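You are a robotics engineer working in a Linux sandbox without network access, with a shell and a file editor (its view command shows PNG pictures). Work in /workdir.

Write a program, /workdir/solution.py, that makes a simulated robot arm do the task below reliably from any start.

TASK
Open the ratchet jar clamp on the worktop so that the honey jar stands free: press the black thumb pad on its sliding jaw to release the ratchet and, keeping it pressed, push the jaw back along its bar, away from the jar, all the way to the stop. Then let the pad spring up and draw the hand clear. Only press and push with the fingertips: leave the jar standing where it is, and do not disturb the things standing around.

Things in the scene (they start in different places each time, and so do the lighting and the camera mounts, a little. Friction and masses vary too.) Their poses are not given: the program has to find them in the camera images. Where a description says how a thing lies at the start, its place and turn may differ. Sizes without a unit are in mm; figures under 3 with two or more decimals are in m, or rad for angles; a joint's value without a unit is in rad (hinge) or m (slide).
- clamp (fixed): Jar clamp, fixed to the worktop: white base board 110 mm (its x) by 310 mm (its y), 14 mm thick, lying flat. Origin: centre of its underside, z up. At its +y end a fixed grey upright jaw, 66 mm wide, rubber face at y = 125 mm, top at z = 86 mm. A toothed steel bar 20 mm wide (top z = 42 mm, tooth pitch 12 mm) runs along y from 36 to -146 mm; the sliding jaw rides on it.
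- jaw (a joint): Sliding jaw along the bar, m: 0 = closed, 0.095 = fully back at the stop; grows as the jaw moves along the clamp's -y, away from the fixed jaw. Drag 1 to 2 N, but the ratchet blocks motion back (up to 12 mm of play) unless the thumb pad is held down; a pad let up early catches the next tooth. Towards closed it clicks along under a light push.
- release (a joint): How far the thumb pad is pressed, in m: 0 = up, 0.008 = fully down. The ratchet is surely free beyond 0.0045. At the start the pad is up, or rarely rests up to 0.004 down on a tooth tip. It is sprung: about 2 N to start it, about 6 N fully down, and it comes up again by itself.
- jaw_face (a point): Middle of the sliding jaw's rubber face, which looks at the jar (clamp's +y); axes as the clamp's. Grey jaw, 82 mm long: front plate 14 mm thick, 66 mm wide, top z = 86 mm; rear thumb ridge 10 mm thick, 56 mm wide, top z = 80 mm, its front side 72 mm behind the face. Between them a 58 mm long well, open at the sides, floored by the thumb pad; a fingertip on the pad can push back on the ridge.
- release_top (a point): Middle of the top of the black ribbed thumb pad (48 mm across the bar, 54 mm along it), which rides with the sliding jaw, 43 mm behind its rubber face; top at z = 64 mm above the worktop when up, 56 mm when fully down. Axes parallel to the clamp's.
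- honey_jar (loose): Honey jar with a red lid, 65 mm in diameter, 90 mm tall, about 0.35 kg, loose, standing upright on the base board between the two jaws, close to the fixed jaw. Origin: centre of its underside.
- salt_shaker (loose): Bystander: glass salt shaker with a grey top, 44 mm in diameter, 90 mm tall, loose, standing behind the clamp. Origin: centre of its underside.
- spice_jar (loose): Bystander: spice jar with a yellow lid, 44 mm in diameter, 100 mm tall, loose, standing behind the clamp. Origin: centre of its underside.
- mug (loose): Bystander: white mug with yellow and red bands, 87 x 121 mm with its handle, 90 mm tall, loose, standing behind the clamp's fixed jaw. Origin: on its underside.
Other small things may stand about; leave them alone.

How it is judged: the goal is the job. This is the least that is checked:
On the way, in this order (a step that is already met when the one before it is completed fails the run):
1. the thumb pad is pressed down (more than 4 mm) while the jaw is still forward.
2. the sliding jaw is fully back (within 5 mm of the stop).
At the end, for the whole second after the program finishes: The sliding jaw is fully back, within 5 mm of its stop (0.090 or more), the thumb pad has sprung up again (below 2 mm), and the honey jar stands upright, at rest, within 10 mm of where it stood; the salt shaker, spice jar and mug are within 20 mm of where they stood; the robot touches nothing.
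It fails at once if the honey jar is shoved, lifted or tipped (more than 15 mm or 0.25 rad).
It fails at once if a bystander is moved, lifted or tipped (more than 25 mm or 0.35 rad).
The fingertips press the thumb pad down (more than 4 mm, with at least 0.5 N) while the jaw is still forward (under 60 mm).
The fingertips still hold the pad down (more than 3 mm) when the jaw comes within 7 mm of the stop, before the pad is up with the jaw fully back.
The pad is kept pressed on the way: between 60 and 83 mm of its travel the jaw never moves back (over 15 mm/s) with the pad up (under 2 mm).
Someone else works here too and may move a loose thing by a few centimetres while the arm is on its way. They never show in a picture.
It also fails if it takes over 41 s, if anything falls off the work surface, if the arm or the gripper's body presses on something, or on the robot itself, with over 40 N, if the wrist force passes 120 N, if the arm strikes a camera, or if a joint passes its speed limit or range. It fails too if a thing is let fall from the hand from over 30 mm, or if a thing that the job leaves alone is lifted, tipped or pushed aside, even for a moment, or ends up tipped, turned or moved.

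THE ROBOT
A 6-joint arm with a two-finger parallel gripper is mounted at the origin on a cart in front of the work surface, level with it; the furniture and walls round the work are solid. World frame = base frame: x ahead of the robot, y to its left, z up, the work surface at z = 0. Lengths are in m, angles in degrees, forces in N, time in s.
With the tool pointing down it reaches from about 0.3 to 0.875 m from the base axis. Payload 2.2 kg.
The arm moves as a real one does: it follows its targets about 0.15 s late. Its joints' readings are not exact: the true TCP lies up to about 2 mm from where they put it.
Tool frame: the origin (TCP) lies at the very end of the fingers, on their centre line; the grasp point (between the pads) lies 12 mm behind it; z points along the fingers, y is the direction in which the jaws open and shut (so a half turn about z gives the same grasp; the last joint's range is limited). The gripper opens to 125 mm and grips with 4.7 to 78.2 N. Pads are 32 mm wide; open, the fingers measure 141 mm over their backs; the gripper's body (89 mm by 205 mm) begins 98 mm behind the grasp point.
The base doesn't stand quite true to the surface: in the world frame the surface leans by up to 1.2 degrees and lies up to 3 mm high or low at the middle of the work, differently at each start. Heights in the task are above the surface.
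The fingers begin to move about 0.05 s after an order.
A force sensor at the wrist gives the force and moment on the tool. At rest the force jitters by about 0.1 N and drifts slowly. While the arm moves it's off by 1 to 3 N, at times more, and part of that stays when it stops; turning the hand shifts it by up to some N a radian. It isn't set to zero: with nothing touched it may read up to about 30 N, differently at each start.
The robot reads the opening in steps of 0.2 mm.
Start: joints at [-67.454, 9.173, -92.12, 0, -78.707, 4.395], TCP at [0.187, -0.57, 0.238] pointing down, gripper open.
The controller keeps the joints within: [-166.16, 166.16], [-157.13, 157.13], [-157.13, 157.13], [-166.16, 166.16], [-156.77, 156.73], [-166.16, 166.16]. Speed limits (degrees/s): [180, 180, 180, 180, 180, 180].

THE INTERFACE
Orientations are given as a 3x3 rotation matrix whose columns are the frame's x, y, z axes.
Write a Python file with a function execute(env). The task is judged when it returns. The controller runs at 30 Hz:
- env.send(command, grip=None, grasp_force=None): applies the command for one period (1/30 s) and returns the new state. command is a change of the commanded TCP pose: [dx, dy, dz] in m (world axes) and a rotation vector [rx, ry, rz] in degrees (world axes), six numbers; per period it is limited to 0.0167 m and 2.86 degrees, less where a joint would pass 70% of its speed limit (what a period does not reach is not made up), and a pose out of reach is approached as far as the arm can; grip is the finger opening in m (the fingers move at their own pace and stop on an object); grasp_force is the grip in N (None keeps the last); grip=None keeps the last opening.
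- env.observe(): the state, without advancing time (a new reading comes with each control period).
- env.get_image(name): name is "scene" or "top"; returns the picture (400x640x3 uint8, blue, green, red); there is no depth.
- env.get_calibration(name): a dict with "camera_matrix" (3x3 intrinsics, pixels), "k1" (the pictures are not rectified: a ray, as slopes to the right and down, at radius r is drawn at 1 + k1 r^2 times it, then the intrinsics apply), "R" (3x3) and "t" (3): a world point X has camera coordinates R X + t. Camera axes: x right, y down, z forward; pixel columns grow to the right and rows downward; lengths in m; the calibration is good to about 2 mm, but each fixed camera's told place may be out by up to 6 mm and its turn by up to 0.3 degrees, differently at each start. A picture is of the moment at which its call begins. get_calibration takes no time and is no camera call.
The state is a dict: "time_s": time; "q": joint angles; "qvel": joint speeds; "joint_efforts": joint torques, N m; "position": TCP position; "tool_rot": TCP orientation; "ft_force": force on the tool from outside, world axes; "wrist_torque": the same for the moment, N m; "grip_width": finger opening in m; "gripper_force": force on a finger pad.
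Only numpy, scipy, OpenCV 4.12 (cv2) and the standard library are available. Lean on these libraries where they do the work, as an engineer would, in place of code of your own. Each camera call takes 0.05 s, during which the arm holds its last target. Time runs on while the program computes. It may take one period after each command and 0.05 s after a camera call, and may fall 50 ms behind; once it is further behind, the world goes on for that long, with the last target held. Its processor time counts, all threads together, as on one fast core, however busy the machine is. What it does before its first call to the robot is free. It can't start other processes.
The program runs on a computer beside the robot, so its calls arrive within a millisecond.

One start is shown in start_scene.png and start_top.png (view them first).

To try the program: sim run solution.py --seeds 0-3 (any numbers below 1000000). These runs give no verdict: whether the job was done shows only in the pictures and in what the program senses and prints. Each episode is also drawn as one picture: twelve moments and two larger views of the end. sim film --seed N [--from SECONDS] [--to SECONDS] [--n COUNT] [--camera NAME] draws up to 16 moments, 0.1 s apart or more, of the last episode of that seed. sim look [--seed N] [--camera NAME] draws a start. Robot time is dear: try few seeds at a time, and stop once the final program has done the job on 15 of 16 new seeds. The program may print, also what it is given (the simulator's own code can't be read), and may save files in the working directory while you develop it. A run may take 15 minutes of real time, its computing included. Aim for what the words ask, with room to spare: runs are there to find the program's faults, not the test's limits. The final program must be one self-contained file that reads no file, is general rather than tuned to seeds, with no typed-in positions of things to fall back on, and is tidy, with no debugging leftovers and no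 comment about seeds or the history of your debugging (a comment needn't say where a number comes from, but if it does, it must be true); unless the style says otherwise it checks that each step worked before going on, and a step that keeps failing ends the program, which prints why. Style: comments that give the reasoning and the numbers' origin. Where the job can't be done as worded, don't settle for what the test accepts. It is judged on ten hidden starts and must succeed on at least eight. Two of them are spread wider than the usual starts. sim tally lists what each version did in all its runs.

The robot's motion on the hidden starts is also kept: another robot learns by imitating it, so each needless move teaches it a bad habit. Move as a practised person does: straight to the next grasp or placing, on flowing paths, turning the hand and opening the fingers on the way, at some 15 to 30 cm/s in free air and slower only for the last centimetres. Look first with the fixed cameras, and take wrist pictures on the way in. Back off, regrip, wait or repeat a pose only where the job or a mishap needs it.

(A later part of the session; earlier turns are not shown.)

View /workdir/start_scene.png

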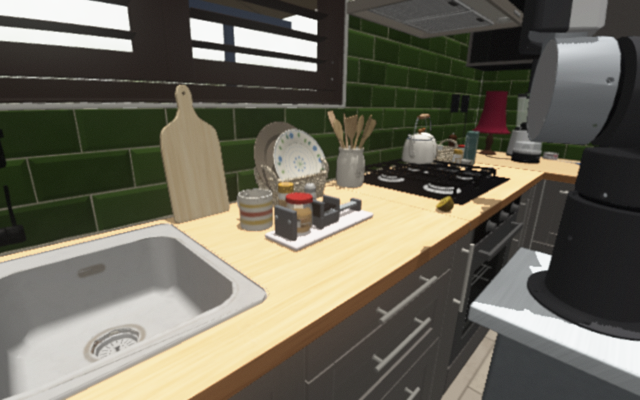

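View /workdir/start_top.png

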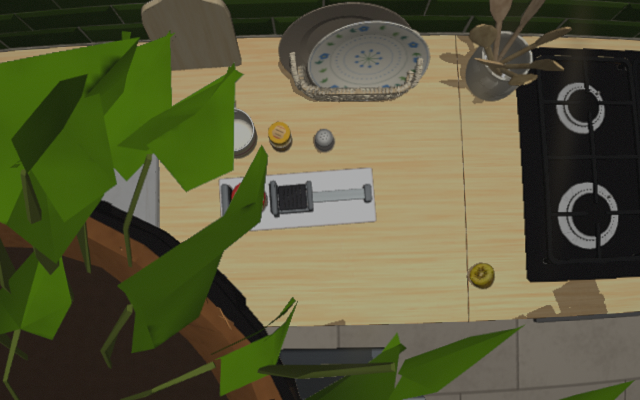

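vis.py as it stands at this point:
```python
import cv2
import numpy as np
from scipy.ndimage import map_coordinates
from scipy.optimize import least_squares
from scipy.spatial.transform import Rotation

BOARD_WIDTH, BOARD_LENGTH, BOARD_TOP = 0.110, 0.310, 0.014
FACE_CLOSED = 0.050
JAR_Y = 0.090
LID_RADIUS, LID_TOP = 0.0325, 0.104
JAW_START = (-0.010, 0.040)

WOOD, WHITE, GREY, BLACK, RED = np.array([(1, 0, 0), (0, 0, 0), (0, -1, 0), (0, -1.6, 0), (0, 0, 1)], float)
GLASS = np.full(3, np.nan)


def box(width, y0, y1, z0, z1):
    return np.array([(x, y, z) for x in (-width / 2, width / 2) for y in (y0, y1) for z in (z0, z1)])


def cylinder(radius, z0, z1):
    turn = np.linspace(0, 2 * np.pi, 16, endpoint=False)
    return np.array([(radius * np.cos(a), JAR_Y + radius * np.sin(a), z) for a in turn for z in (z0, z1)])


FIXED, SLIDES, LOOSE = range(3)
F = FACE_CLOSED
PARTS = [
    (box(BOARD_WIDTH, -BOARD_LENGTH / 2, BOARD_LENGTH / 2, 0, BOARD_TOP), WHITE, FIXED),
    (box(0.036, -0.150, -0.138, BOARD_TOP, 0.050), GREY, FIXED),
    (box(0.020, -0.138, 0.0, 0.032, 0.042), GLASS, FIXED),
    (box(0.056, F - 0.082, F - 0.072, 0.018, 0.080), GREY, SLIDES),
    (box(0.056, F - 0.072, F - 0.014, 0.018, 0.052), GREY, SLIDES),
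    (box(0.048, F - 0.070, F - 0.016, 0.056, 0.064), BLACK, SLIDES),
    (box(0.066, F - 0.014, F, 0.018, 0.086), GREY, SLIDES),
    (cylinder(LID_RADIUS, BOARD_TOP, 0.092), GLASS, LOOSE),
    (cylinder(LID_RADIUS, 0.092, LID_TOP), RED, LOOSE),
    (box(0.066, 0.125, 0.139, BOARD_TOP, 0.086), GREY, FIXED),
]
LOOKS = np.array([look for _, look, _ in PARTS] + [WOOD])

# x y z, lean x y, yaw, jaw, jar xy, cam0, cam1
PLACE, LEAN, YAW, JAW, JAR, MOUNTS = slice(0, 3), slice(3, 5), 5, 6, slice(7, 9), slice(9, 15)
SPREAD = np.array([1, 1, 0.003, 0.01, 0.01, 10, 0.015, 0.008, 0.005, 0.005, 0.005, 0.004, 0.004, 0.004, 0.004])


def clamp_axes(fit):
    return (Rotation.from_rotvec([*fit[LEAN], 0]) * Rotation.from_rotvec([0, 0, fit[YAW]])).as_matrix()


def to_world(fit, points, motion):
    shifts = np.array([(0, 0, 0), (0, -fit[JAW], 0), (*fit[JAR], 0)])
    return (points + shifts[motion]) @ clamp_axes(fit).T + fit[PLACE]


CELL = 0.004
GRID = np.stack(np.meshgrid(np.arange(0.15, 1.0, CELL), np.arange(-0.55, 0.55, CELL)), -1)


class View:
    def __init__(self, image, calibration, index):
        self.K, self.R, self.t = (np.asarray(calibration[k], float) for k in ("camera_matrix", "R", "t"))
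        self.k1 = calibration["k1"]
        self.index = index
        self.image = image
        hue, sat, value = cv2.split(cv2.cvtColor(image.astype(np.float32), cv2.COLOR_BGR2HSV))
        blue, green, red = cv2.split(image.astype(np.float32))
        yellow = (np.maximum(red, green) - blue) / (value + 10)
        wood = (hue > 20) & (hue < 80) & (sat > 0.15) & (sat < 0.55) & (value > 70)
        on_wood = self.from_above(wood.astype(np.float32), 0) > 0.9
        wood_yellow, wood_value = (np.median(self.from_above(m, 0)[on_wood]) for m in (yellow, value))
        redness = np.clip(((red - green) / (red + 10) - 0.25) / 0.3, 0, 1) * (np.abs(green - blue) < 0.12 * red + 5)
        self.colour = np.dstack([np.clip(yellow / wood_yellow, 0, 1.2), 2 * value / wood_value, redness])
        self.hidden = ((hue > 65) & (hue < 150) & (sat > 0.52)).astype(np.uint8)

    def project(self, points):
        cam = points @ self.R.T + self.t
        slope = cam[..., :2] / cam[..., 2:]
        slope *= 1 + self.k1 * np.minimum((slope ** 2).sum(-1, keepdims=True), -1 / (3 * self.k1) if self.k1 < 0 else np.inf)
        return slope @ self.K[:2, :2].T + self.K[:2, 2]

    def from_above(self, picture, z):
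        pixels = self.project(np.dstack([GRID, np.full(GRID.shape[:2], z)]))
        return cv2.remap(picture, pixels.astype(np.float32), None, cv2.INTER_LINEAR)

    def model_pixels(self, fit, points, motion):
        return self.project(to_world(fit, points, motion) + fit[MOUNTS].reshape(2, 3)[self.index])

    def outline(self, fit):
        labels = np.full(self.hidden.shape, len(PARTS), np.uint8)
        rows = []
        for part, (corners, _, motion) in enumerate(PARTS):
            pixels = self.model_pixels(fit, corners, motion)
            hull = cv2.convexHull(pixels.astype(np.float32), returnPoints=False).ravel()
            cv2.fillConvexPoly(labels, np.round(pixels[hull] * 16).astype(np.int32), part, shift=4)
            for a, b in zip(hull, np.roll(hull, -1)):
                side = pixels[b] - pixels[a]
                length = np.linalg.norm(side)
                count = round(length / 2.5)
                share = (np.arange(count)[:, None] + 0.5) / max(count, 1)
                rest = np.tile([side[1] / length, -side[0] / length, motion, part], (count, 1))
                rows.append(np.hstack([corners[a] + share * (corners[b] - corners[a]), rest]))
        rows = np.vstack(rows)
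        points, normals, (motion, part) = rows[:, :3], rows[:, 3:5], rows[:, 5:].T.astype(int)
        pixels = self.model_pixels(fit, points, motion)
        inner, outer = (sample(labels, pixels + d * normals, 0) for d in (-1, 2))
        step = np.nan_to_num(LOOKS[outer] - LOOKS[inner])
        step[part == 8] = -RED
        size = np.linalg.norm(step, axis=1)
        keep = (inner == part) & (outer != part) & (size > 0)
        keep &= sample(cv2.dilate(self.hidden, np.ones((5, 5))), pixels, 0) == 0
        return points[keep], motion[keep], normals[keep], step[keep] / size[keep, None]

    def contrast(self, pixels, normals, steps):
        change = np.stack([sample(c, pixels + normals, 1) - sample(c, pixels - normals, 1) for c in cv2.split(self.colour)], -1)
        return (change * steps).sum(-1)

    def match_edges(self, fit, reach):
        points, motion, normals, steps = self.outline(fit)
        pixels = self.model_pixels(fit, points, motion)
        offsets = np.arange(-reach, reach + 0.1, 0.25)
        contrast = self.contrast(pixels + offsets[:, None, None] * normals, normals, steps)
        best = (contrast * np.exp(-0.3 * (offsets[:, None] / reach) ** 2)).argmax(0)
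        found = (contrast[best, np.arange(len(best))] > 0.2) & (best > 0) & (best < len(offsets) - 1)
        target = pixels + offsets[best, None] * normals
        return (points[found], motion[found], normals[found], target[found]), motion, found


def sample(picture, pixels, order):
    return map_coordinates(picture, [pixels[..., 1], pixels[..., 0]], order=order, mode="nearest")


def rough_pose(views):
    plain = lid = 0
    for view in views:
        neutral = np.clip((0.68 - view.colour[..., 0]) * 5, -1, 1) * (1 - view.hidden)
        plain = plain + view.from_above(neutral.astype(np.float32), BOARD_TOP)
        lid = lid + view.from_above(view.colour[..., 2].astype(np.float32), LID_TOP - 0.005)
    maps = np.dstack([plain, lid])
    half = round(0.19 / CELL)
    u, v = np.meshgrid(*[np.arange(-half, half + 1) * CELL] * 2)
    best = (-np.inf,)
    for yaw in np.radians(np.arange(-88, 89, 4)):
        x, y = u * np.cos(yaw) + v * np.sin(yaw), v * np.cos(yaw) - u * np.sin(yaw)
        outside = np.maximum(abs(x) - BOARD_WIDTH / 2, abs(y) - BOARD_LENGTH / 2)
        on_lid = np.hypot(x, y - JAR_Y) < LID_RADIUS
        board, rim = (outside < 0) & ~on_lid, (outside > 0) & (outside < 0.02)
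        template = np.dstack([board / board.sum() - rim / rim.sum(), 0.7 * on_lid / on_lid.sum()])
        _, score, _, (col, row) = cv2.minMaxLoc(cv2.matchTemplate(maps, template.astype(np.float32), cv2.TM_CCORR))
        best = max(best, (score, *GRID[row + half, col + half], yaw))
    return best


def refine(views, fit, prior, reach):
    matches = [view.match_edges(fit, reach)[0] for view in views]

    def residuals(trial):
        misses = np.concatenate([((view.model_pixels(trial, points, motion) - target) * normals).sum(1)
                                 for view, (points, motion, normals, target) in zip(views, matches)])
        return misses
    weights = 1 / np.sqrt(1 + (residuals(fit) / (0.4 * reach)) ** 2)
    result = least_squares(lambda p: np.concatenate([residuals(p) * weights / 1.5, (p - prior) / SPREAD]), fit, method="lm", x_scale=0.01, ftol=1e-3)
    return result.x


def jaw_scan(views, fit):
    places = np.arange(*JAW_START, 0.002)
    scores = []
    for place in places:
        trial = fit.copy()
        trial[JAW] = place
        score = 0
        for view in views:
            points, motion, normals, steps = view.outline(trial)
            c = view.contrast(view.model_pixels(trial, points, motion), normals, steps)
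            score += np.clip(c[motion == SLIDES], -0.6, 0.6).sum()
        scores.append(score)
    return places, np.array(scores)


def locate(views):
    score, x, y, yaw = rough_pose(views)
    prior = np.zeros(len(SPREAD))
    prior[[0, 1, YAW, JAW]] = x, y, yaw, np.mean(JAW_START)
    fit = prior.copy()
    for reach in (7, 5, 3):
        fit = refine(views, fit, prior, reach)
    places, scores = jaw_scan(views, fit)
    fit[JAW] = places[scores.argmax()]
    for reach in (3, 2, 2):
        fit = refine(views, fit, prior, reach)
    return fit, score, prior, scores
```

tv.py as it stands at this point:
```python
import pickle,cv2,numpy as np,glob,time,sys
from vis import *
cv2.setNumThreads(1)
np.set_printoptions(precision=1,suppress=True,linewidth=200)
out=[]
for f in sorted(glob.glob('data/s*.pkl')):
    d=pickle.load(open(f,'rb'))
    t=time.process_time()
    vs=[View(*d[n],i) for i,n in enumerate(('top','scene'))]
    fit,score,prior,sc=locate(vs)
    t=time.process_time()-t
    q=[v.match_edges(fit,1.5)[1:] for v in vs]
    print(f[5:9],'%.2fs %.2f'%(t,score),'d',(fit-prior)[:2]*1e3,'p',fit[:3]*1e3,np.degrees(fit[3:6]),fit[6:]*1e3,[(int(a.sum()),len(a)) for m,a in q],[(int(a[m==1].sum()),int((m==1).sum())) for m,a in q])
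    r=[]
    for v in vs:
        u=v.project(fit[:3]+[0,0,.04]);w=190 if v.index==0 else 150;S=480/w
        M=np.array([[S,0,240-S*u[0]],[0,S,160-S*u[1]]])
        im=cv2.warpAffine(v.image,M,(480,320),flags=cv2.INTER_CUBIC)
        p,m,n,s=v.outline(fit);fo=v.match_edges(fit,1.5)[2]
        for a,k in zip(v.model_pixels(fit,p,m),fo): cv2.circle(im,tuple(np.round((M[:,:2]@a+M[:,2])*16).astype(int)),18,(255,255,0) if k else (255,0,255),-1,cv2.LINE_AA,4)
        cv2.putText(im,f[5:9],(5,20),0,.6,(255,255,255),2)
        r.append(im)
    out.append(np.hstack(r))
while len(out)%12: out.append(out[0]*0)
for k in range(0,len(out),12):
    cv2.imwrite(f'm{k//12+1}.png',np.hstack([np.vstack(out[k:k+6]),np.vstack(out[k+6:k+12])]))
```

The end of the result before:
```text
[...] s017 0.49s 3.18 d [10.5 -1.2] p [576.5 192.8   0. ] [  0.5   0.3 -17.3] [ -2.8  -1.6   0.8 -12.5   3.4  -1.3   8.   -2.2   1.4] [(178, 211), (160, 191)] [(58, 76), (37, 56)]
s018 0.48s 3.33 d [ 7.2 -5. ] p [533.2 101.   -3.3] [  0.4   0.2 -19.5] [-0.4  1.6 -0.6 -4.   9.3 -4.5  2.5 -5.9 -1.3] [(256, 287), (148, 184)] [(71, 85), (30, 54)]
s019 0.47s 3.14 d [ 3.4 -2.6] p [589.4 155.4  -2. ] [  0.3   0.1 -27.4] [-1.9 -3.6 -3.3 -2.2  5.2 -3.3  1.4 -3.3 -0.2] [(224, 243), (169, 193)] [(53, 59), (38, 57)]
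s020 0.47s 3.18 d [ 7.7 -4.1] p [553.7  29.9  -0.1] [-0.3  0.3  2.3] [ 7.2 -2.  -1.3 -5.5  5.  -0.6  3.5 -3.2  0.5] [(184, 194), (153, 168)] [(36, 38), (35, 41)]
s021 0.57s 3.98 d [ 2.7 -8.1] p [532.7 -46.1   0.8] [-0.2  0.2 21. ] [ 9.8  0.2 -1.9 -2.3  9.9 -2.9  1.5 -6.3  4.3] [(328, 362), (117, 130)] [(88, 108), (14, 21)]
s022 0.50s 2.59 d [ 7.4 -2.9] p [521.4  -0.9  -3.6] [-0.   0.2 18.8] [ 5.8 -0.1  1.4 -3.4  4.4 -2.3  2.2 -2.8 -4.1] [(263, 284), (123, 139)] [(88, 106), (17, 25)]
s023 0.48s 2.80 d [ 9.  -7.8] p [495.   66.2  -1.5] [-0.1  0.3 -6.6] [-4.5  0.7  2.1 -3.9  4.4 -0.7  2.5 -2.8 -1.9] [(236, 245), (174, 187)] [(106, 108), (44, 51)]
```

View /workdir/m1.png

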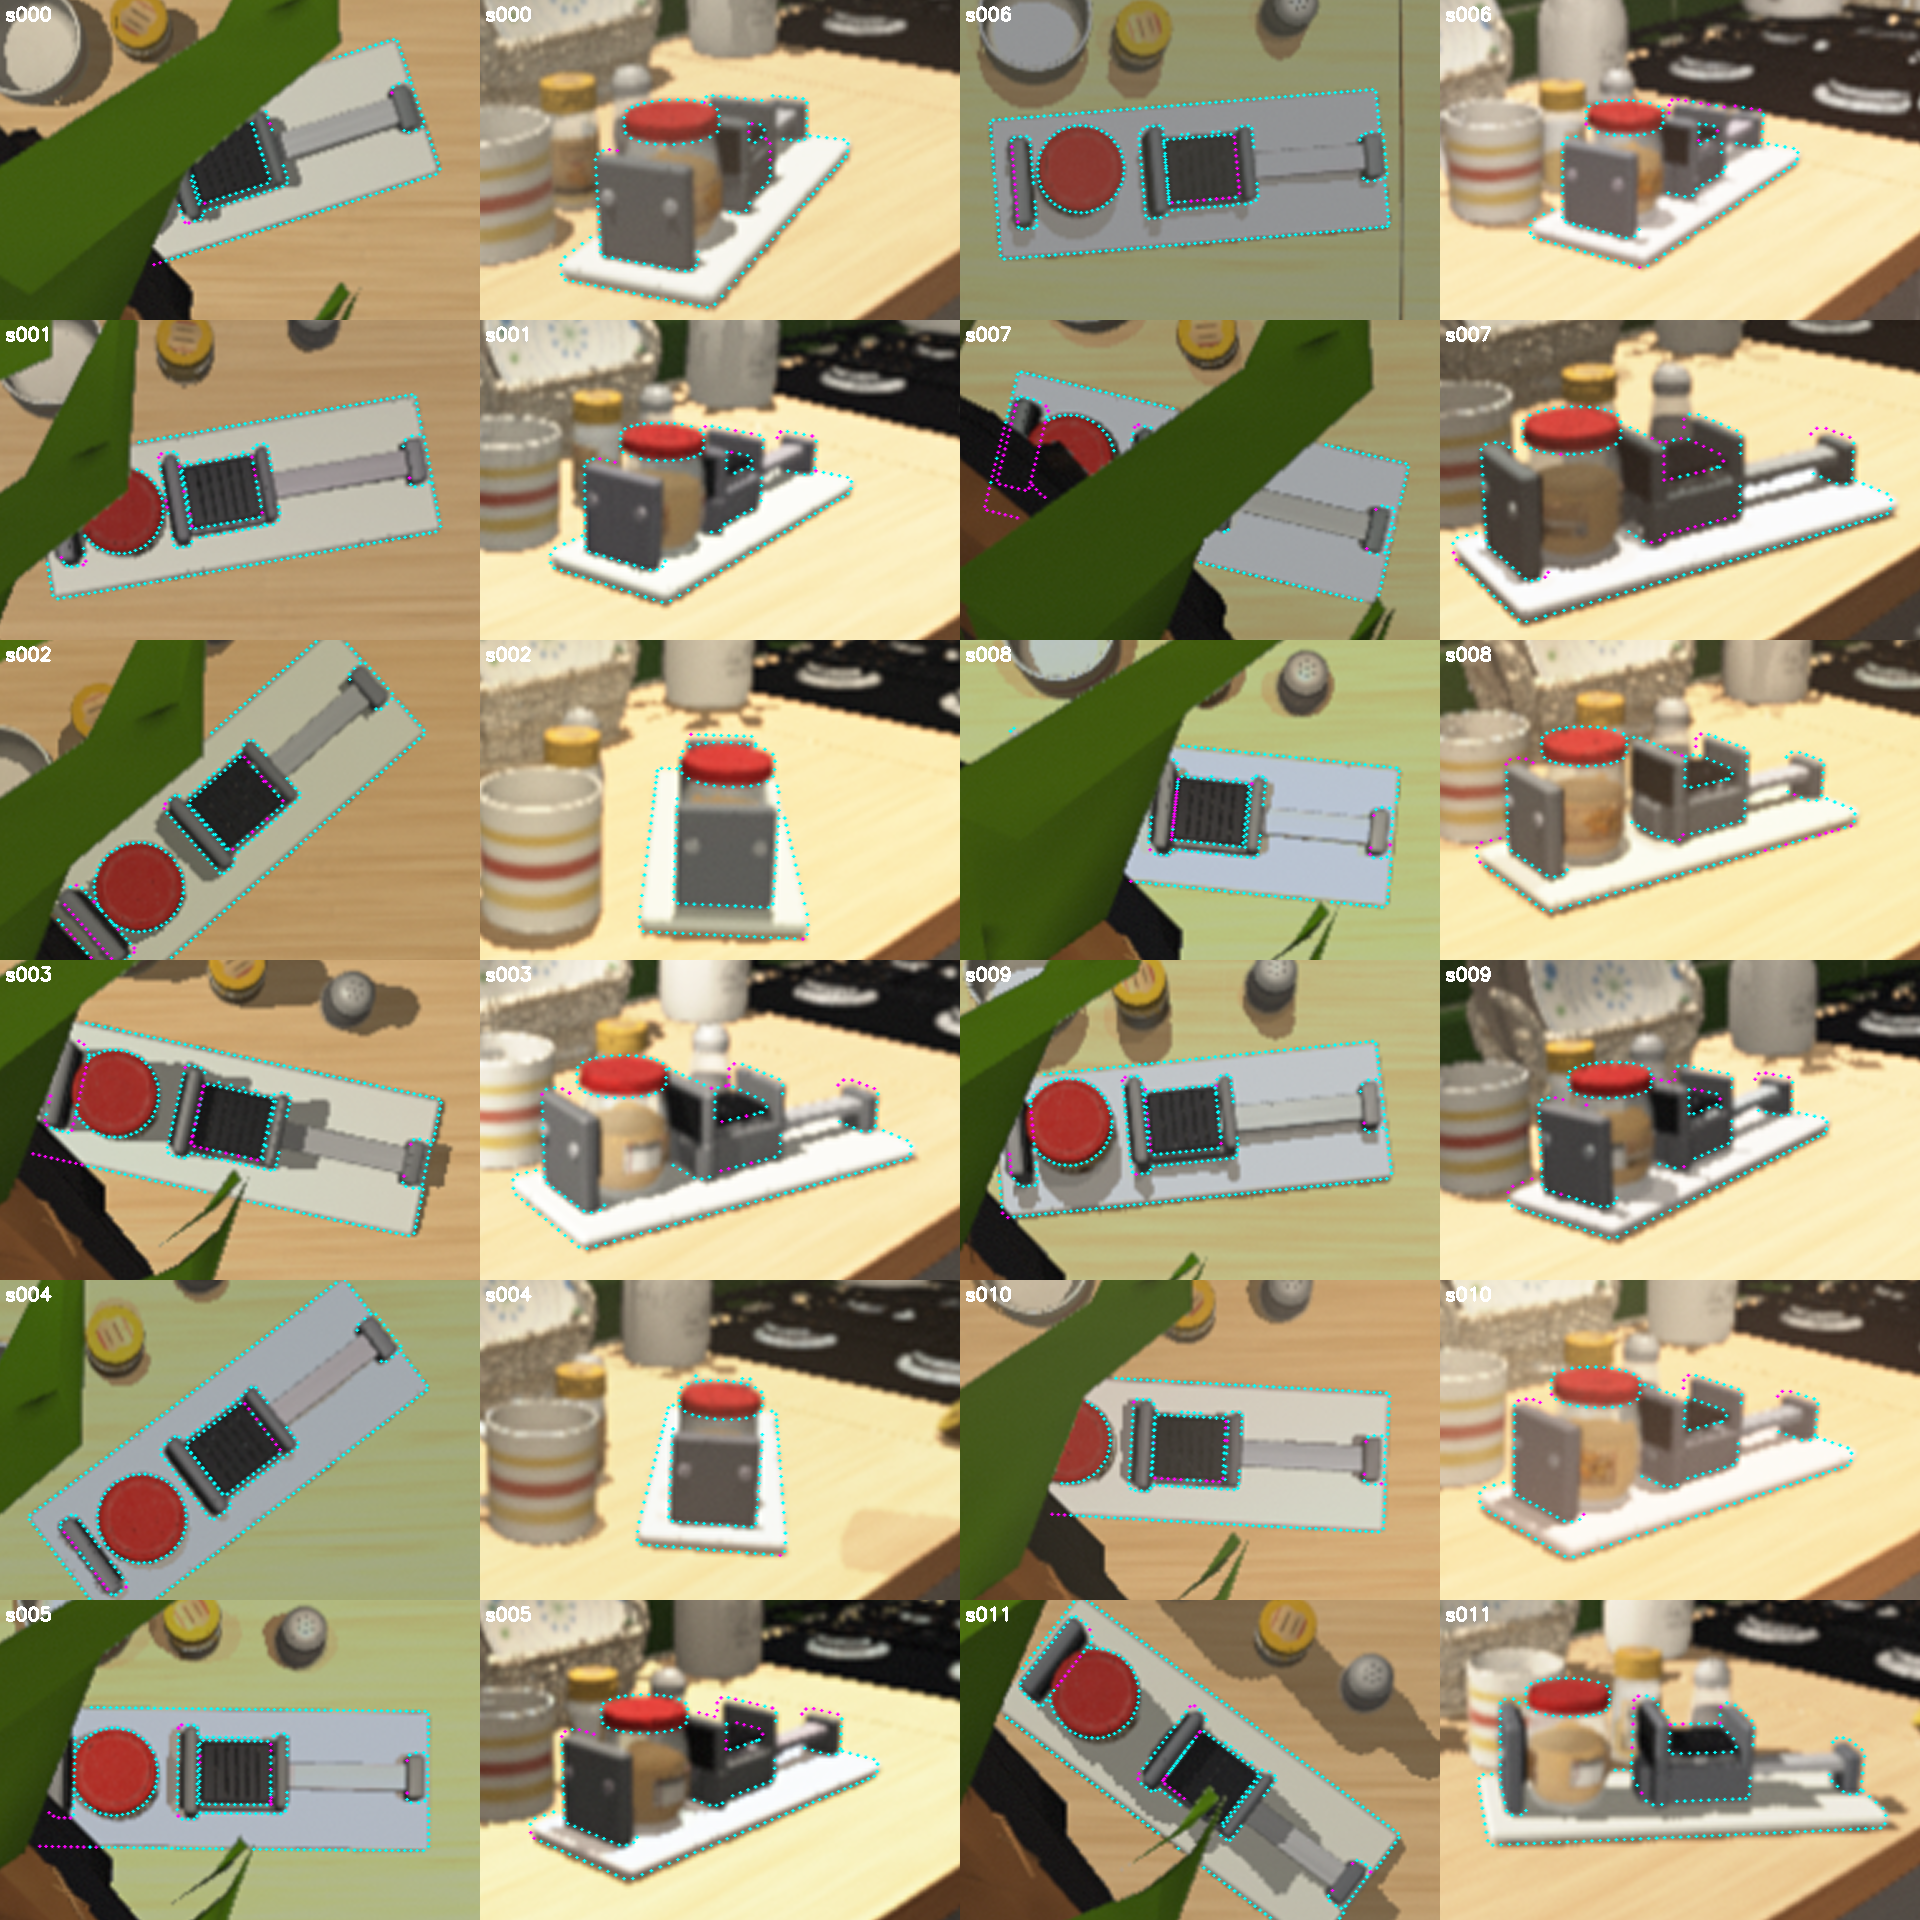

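```bash
cd /workdir; python3 - <<'E'
s=open('vis.py').read()
s=s.replace("FACE_CLOSED = 0.050","FACE_CLOSED = 0.055").replace("JAW_START = (-0.010, 0.040)","JAW_START = (-0.004, 0.045)")
s=s.replace("slice(9, 15)\n","slice(9, 15)\nBLEED = slice(15, 21)\n").replace("0.004, 0.004, 0.004, 0.004])","0.004, 0.004, 0.004, 0.004] + [0.5] * 6)")
s=s.replace("return (points[found], motion[found], normals[found], target[found]), motion, found","return (points[found], motion[found], normals[found], target[found], np.abs(steps[found]).argmax(1)), motion, found")
s=s.replace("""normals).sum(1)
                                 for view, (points, motion, normals, target) in""","""normals).sum(1) + trial[BLEED].reshape(2, 3)[view.index, kind]
                                 for view, (points, motion, normals, target, kind) in""")
s=s.replace("0.125, 0.139","0.125, 0.142")
open('vis.py','w').write(s)
s=open('tv.py').read()
s=s.replace("out=[]","out=[];A=[]").replace("    r=[]\n","    r=[];A.append(fit)\n").replace("fit[6:]*1e3","fit[6:15]*1e3")
s+="A=np.array(A);A[:,:15]*=1e3;np.set_printoptions(precision=2);print(A.mean(0));print(A.std(0))\n"
open('tv.py','w').write(s)
E
export OMP_NUM_THREADS=1 OPENBLAS_NUM_THREADS=1; python3 tv.py
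cat > rect.py <<'E'
import pickle,cv2,numpy as np,glob
from vis import *
ys,xs=np.meshgrid(np.arange(.17,-.17,-.0002),np.arange(.06,-.06,-.0002))
acc={14:[],46:[],80:[]}
for f in sorted(glob.glob('data/s*.pkl')):
    d=pickle.load(open(f,'rb'))
    vs=[View(*d[n],i) for i,n in enumerate(('top','scene'))]
    fit=locate(vs)[0];v=vs[0]
    for z,m in((14,0),(46,0),(80,1)):
        P=np.dstack([xs,ys,xs*0+z/1e3]);u=v.model_pixels(fit,P,m).astype(np.float32)
        im=cv2.remap(v.image,u,None,cv2.INTER_CUBIC).astype(float);im[cv2.remap(v.hidden,u,None,0)>0]=np.nan
        acc[z].append(im)
o=[]
for z in acc:
    im=np.clip(np.nanmedian(acc[z],0)*1.3,0,255).astype(np.uint8)
    for y in range(-160,161,10):
        c=(170-y)*5;cv2.line(im,(c,290),(c,310),(0,0,255));cv2.putText(im,str(y),(c-12,20),0,.4,(0,0,0))
    for x in range(-50,51,10): cv2.line(im,(1540,300-5*x),(1600,300-5*x),(0,0,255))
    o.append(im)
cv2.imwrite('r.png',np.vstack(o))
E
python3 rect.py 2>/dev/null
```

View /workdir/r.png

```text
s000 0.51s 2.39 d [ 7.9 -2.3] p [473.9  79.7  -0.6] [ 0.9  0.4 17.8] [ 9.8  1.6 -0.8  0.4  6.9 -0.3 -0.2 -4.4 -0.7] [(145, 155), (156, 163)] [(59, 64), (25, 28)]
s001 0.55s 3.26 d [ 7.2 -1.2] p [529.2  20.8  -2.4] [ 0.2 -0.2  9.2] [ 0.1 -4.3 -0.3 -4.6 -0.2 -1.9  2.9  0.1 -2.4] [(271, 285), (142, 157)] [(95, 104), (27, 34)]
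s002 0.50s 4.24 d [ 3.1 -4.3] p [481.1  61.7  -1.2] [ 0.4  0.4 40.3] [17.7 -0.4 -1.1 -4.9  5.2 -1.7  3.1 -3.4 -0.4] [(308, 332), (126, 140)] [(102, 113), (8, 10)]
s003 0.61s 3.07 d [ 2.7 -6.4] p [460.7  59.6  -3. ] [  1.1  -0.2 -14. ] [ 9.4  0.2  1.   0.2  2.4  1.5 -0.1 -1.5 -6.8] [(271, 320), (173, 193)] [(91, 115), (47, 55)]
s004 0.60s 4.49 d [ 3.  -3.4] p [505.  -29.4   0.9] [ 0.1  0.3 35.3] [10.6 -0.5 -1.3 -5.9  4.4 -2.9  3.8 -2.8  4.5] [(360, 373), (122, 123)] [(103, 110), (3, 3)]
s005 0.51s 3.80 d [ 8.6 -5. ] p [502.6  49.   -0.3] [ 0.7  0.1 -1.9] [13.5 -3.9 -1.9 -7.4  2.9 -0.   4.7 -1.8 -0.5] [(286, 318), (131, 177)] [(104, 117), (25, 46)]
s006 0.60s 4.01 d [ 3.4 -1.6] p [505.4 -83.6   1.1] [0.  0.4 5.9] [16.   4.2 -0.6 -5.9  2.5 -1.   3.8 -1.6  3. ] [(342, 362), (129, 148)] [(84, 103), (20, 32)]
s007 0.62s 2.69 d [ 4.4 -3.3] p [430.4 130.7  -1.3] [  1.   -0.4 -14.2] [ 3.8 -3.   0.2 -1.2  3.4  0.2  0.8 -2.2 -2.6] [(132, 178), (174, 207)] [(5, 7), (35, 58)]
s008 0.49s 2.77 d [ 6.7 -2.5] p [532.7 103.5   0.1] [ 0.2  0.3 -7.4] [23.   1.6 -0.3 -6.4  1.1 -1.3  4.1 -0.7  1.6] [(188, 209), (157, 192)] [(86, 103), (47, 58)]
s009 0.49s 3.05 d [-0.7 -4. ] p [581.3  74.   -1. ] [0.3 0.3 6.5] [ 5.6  1.8  1.2  1.9  4.2  1.3 -1.2 -2.7 -3.1] [(300, 323), (153, 165)] [(97, 109), (36, 41)]
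s010 0.47s 3.22 d [ 4.5 -2.2] p [474.5  75.8   0.7] [ 0.7  0.5 -4.8] [11.7 -1.5  0.1 -3.6  4.8  0.1  2.3 -3.1  1.1] [(240, 264), (171, 186)] [(95, 113), (47, 50)]
s011 0.49s 3.52 d [ 3.9 -0.6] p [445.9  57.4  -1.8] [  0.   -0.  -36.4] [24.1 -3.7  0.5 -4.1 -0.  -0.8  2.6  0.  -2.4] [(308, 340), (190, 206)] [(87, 103), (62, 70)]
s012 0.48s 3.19 d [ 7.6 -4.5] p [573.6 165.5  -0.8] [-0.1 -0.2 -3.9] [16.5 -4.1 -1.5 -2.6  5.2 -1.3  1.6 -3.4 -0.2] [(198, 221), (171, 194)] [(43, 45), (38, 53)]
s013 0.48s 3.66 d [ 4.9 -6.4] p [490.9  59.6  -1.5] [-0.2 -0.  37. ] [11.9 -0.   0.5 -2.7  4.4 -2.1  1.7 -2.8 -0.6] [(312, 351), (126, 128)] [(107, 112), (3, 4)]
s014 0.48s 3.17 d [ 3.1 -3.7] p [505.1 114.3  -0.2] [ 0.5  0.4 -1.2] [ 5.5 -2.7  0.9  0.1  5.3 -0.5 -0.1 -3.4  0.1] [(232, 247), (178, 190)] [(73, 83), (43, 50)]
s015 0.48s 3.25 d [ 5.5 -1.7] p [491.5 164.3  -1.9] [  0.7  -0.3 -40.4] [11.2  0.7 -1.2 -1.6  7.6  0.4  1.  -4.8 -3.8] [(254, 280), (172, 222)] [(77, 93), (45, 81)]
s016 0.54s 3.71 d [ 7.5 -0.3] p [449.5 -38.3  -1.3] [-0.2 -0.   0.8] [23.8  0.6 -1.4 -5.4 -0.2  0.7  3.5  0.1 -2.9] [(322, 354), (145, 166)] [(79, 108), (31, 41)]
s017 0.62s 3.18 d [ 6.6 -0.1] p [572.6 193.9   0.7] [  0.7   0.  -17.2] [ 0.7 -1.1  0.6 -9.1  1.4 -1.   5.9 -0.9  2.3] [(179, 213), (156, 193)] [(55, 74), (36, 58)]
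s018 0.49s 3.33 d [ 3.9 -3.6] p [529.9 102.4  -1.9] [  0.5  -0.1 -19.5] [ 4.2  2.1 -0.6 -1.4  7.2 -1.8  0.9 -4.6 -1.5] [(251, 285), (162, 185)] [(71, 83), (40, 52)]
s019 0.48s 3.14 d [ 0.6 -1.6] p [586.6 156.4  -1.3] [  0.5  -0.2 -27.4] [ 2.5 -3.2 -2.5 -0.2  3.3 -2.3  0.1 -2.1 -0. ] [(218, 247), (175, 195)] [(54, 62), (48, 59)]
s020 0.47s 3.18 d [ 4.1 -1.3] p [550.1  32.7   0.8] [-0.4  0.1  2.2] [12.5 -1.9 -1.6 -2.   2.3  0.1  1.3 -1.5  1.4] [(190, 192), (163, 171)] [(35, 36), (41, 44)]
s021 0.49s 3.98 d [ 0.4 -6.2] p [530.4 -44.2   2.2] [-0.3  0.2 20.9] [15.1  0.1 -2.3 -0.2  8.1 -1.   0.1 -5.2  4.9] [(341, 363), (115, 131)] [(85, 106), (12, 20)]
s022 0.48s 2.59 d [ 5.1 -1.2] p [519.1   0.8  -2.8] [-0.2  0.3 18.7] [11.2 -0.4  1.  -1.3  2.6 -1.2  0.8 -1.7 -3.8] [(262, 282), (121, 136)] [(88, 105), (15, 21)]
s023 0.49s 2.80 d [ 6.2 -5.8] p [492.2  68.2  -0.8] [-0.1  0.1 -6.6] [ 0.4  0.8  1.7 -1.1  2.4 -0.6  0.7 -1.5 -0.8] [(240, 249), (179, 188)] [(109, 111), (45, 48)]
[508.93  65.62  -0.73   4.99   1.43  -0.14  10.87  -0.7   -0.4   -2.87   3.64  -0.73   1.84  -2.33  -0.57  -0.19  -0.16  -0.29  -0.83   0.02  -0.43]
[ 42.5   69.53   1.29   7.54   4.38 363.86   7.     2.22   1.15   2.77   2.35   1.1    1.78   1.5    2.67   0.13   0.13   0.16   0.18   0.14   0.09]
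```

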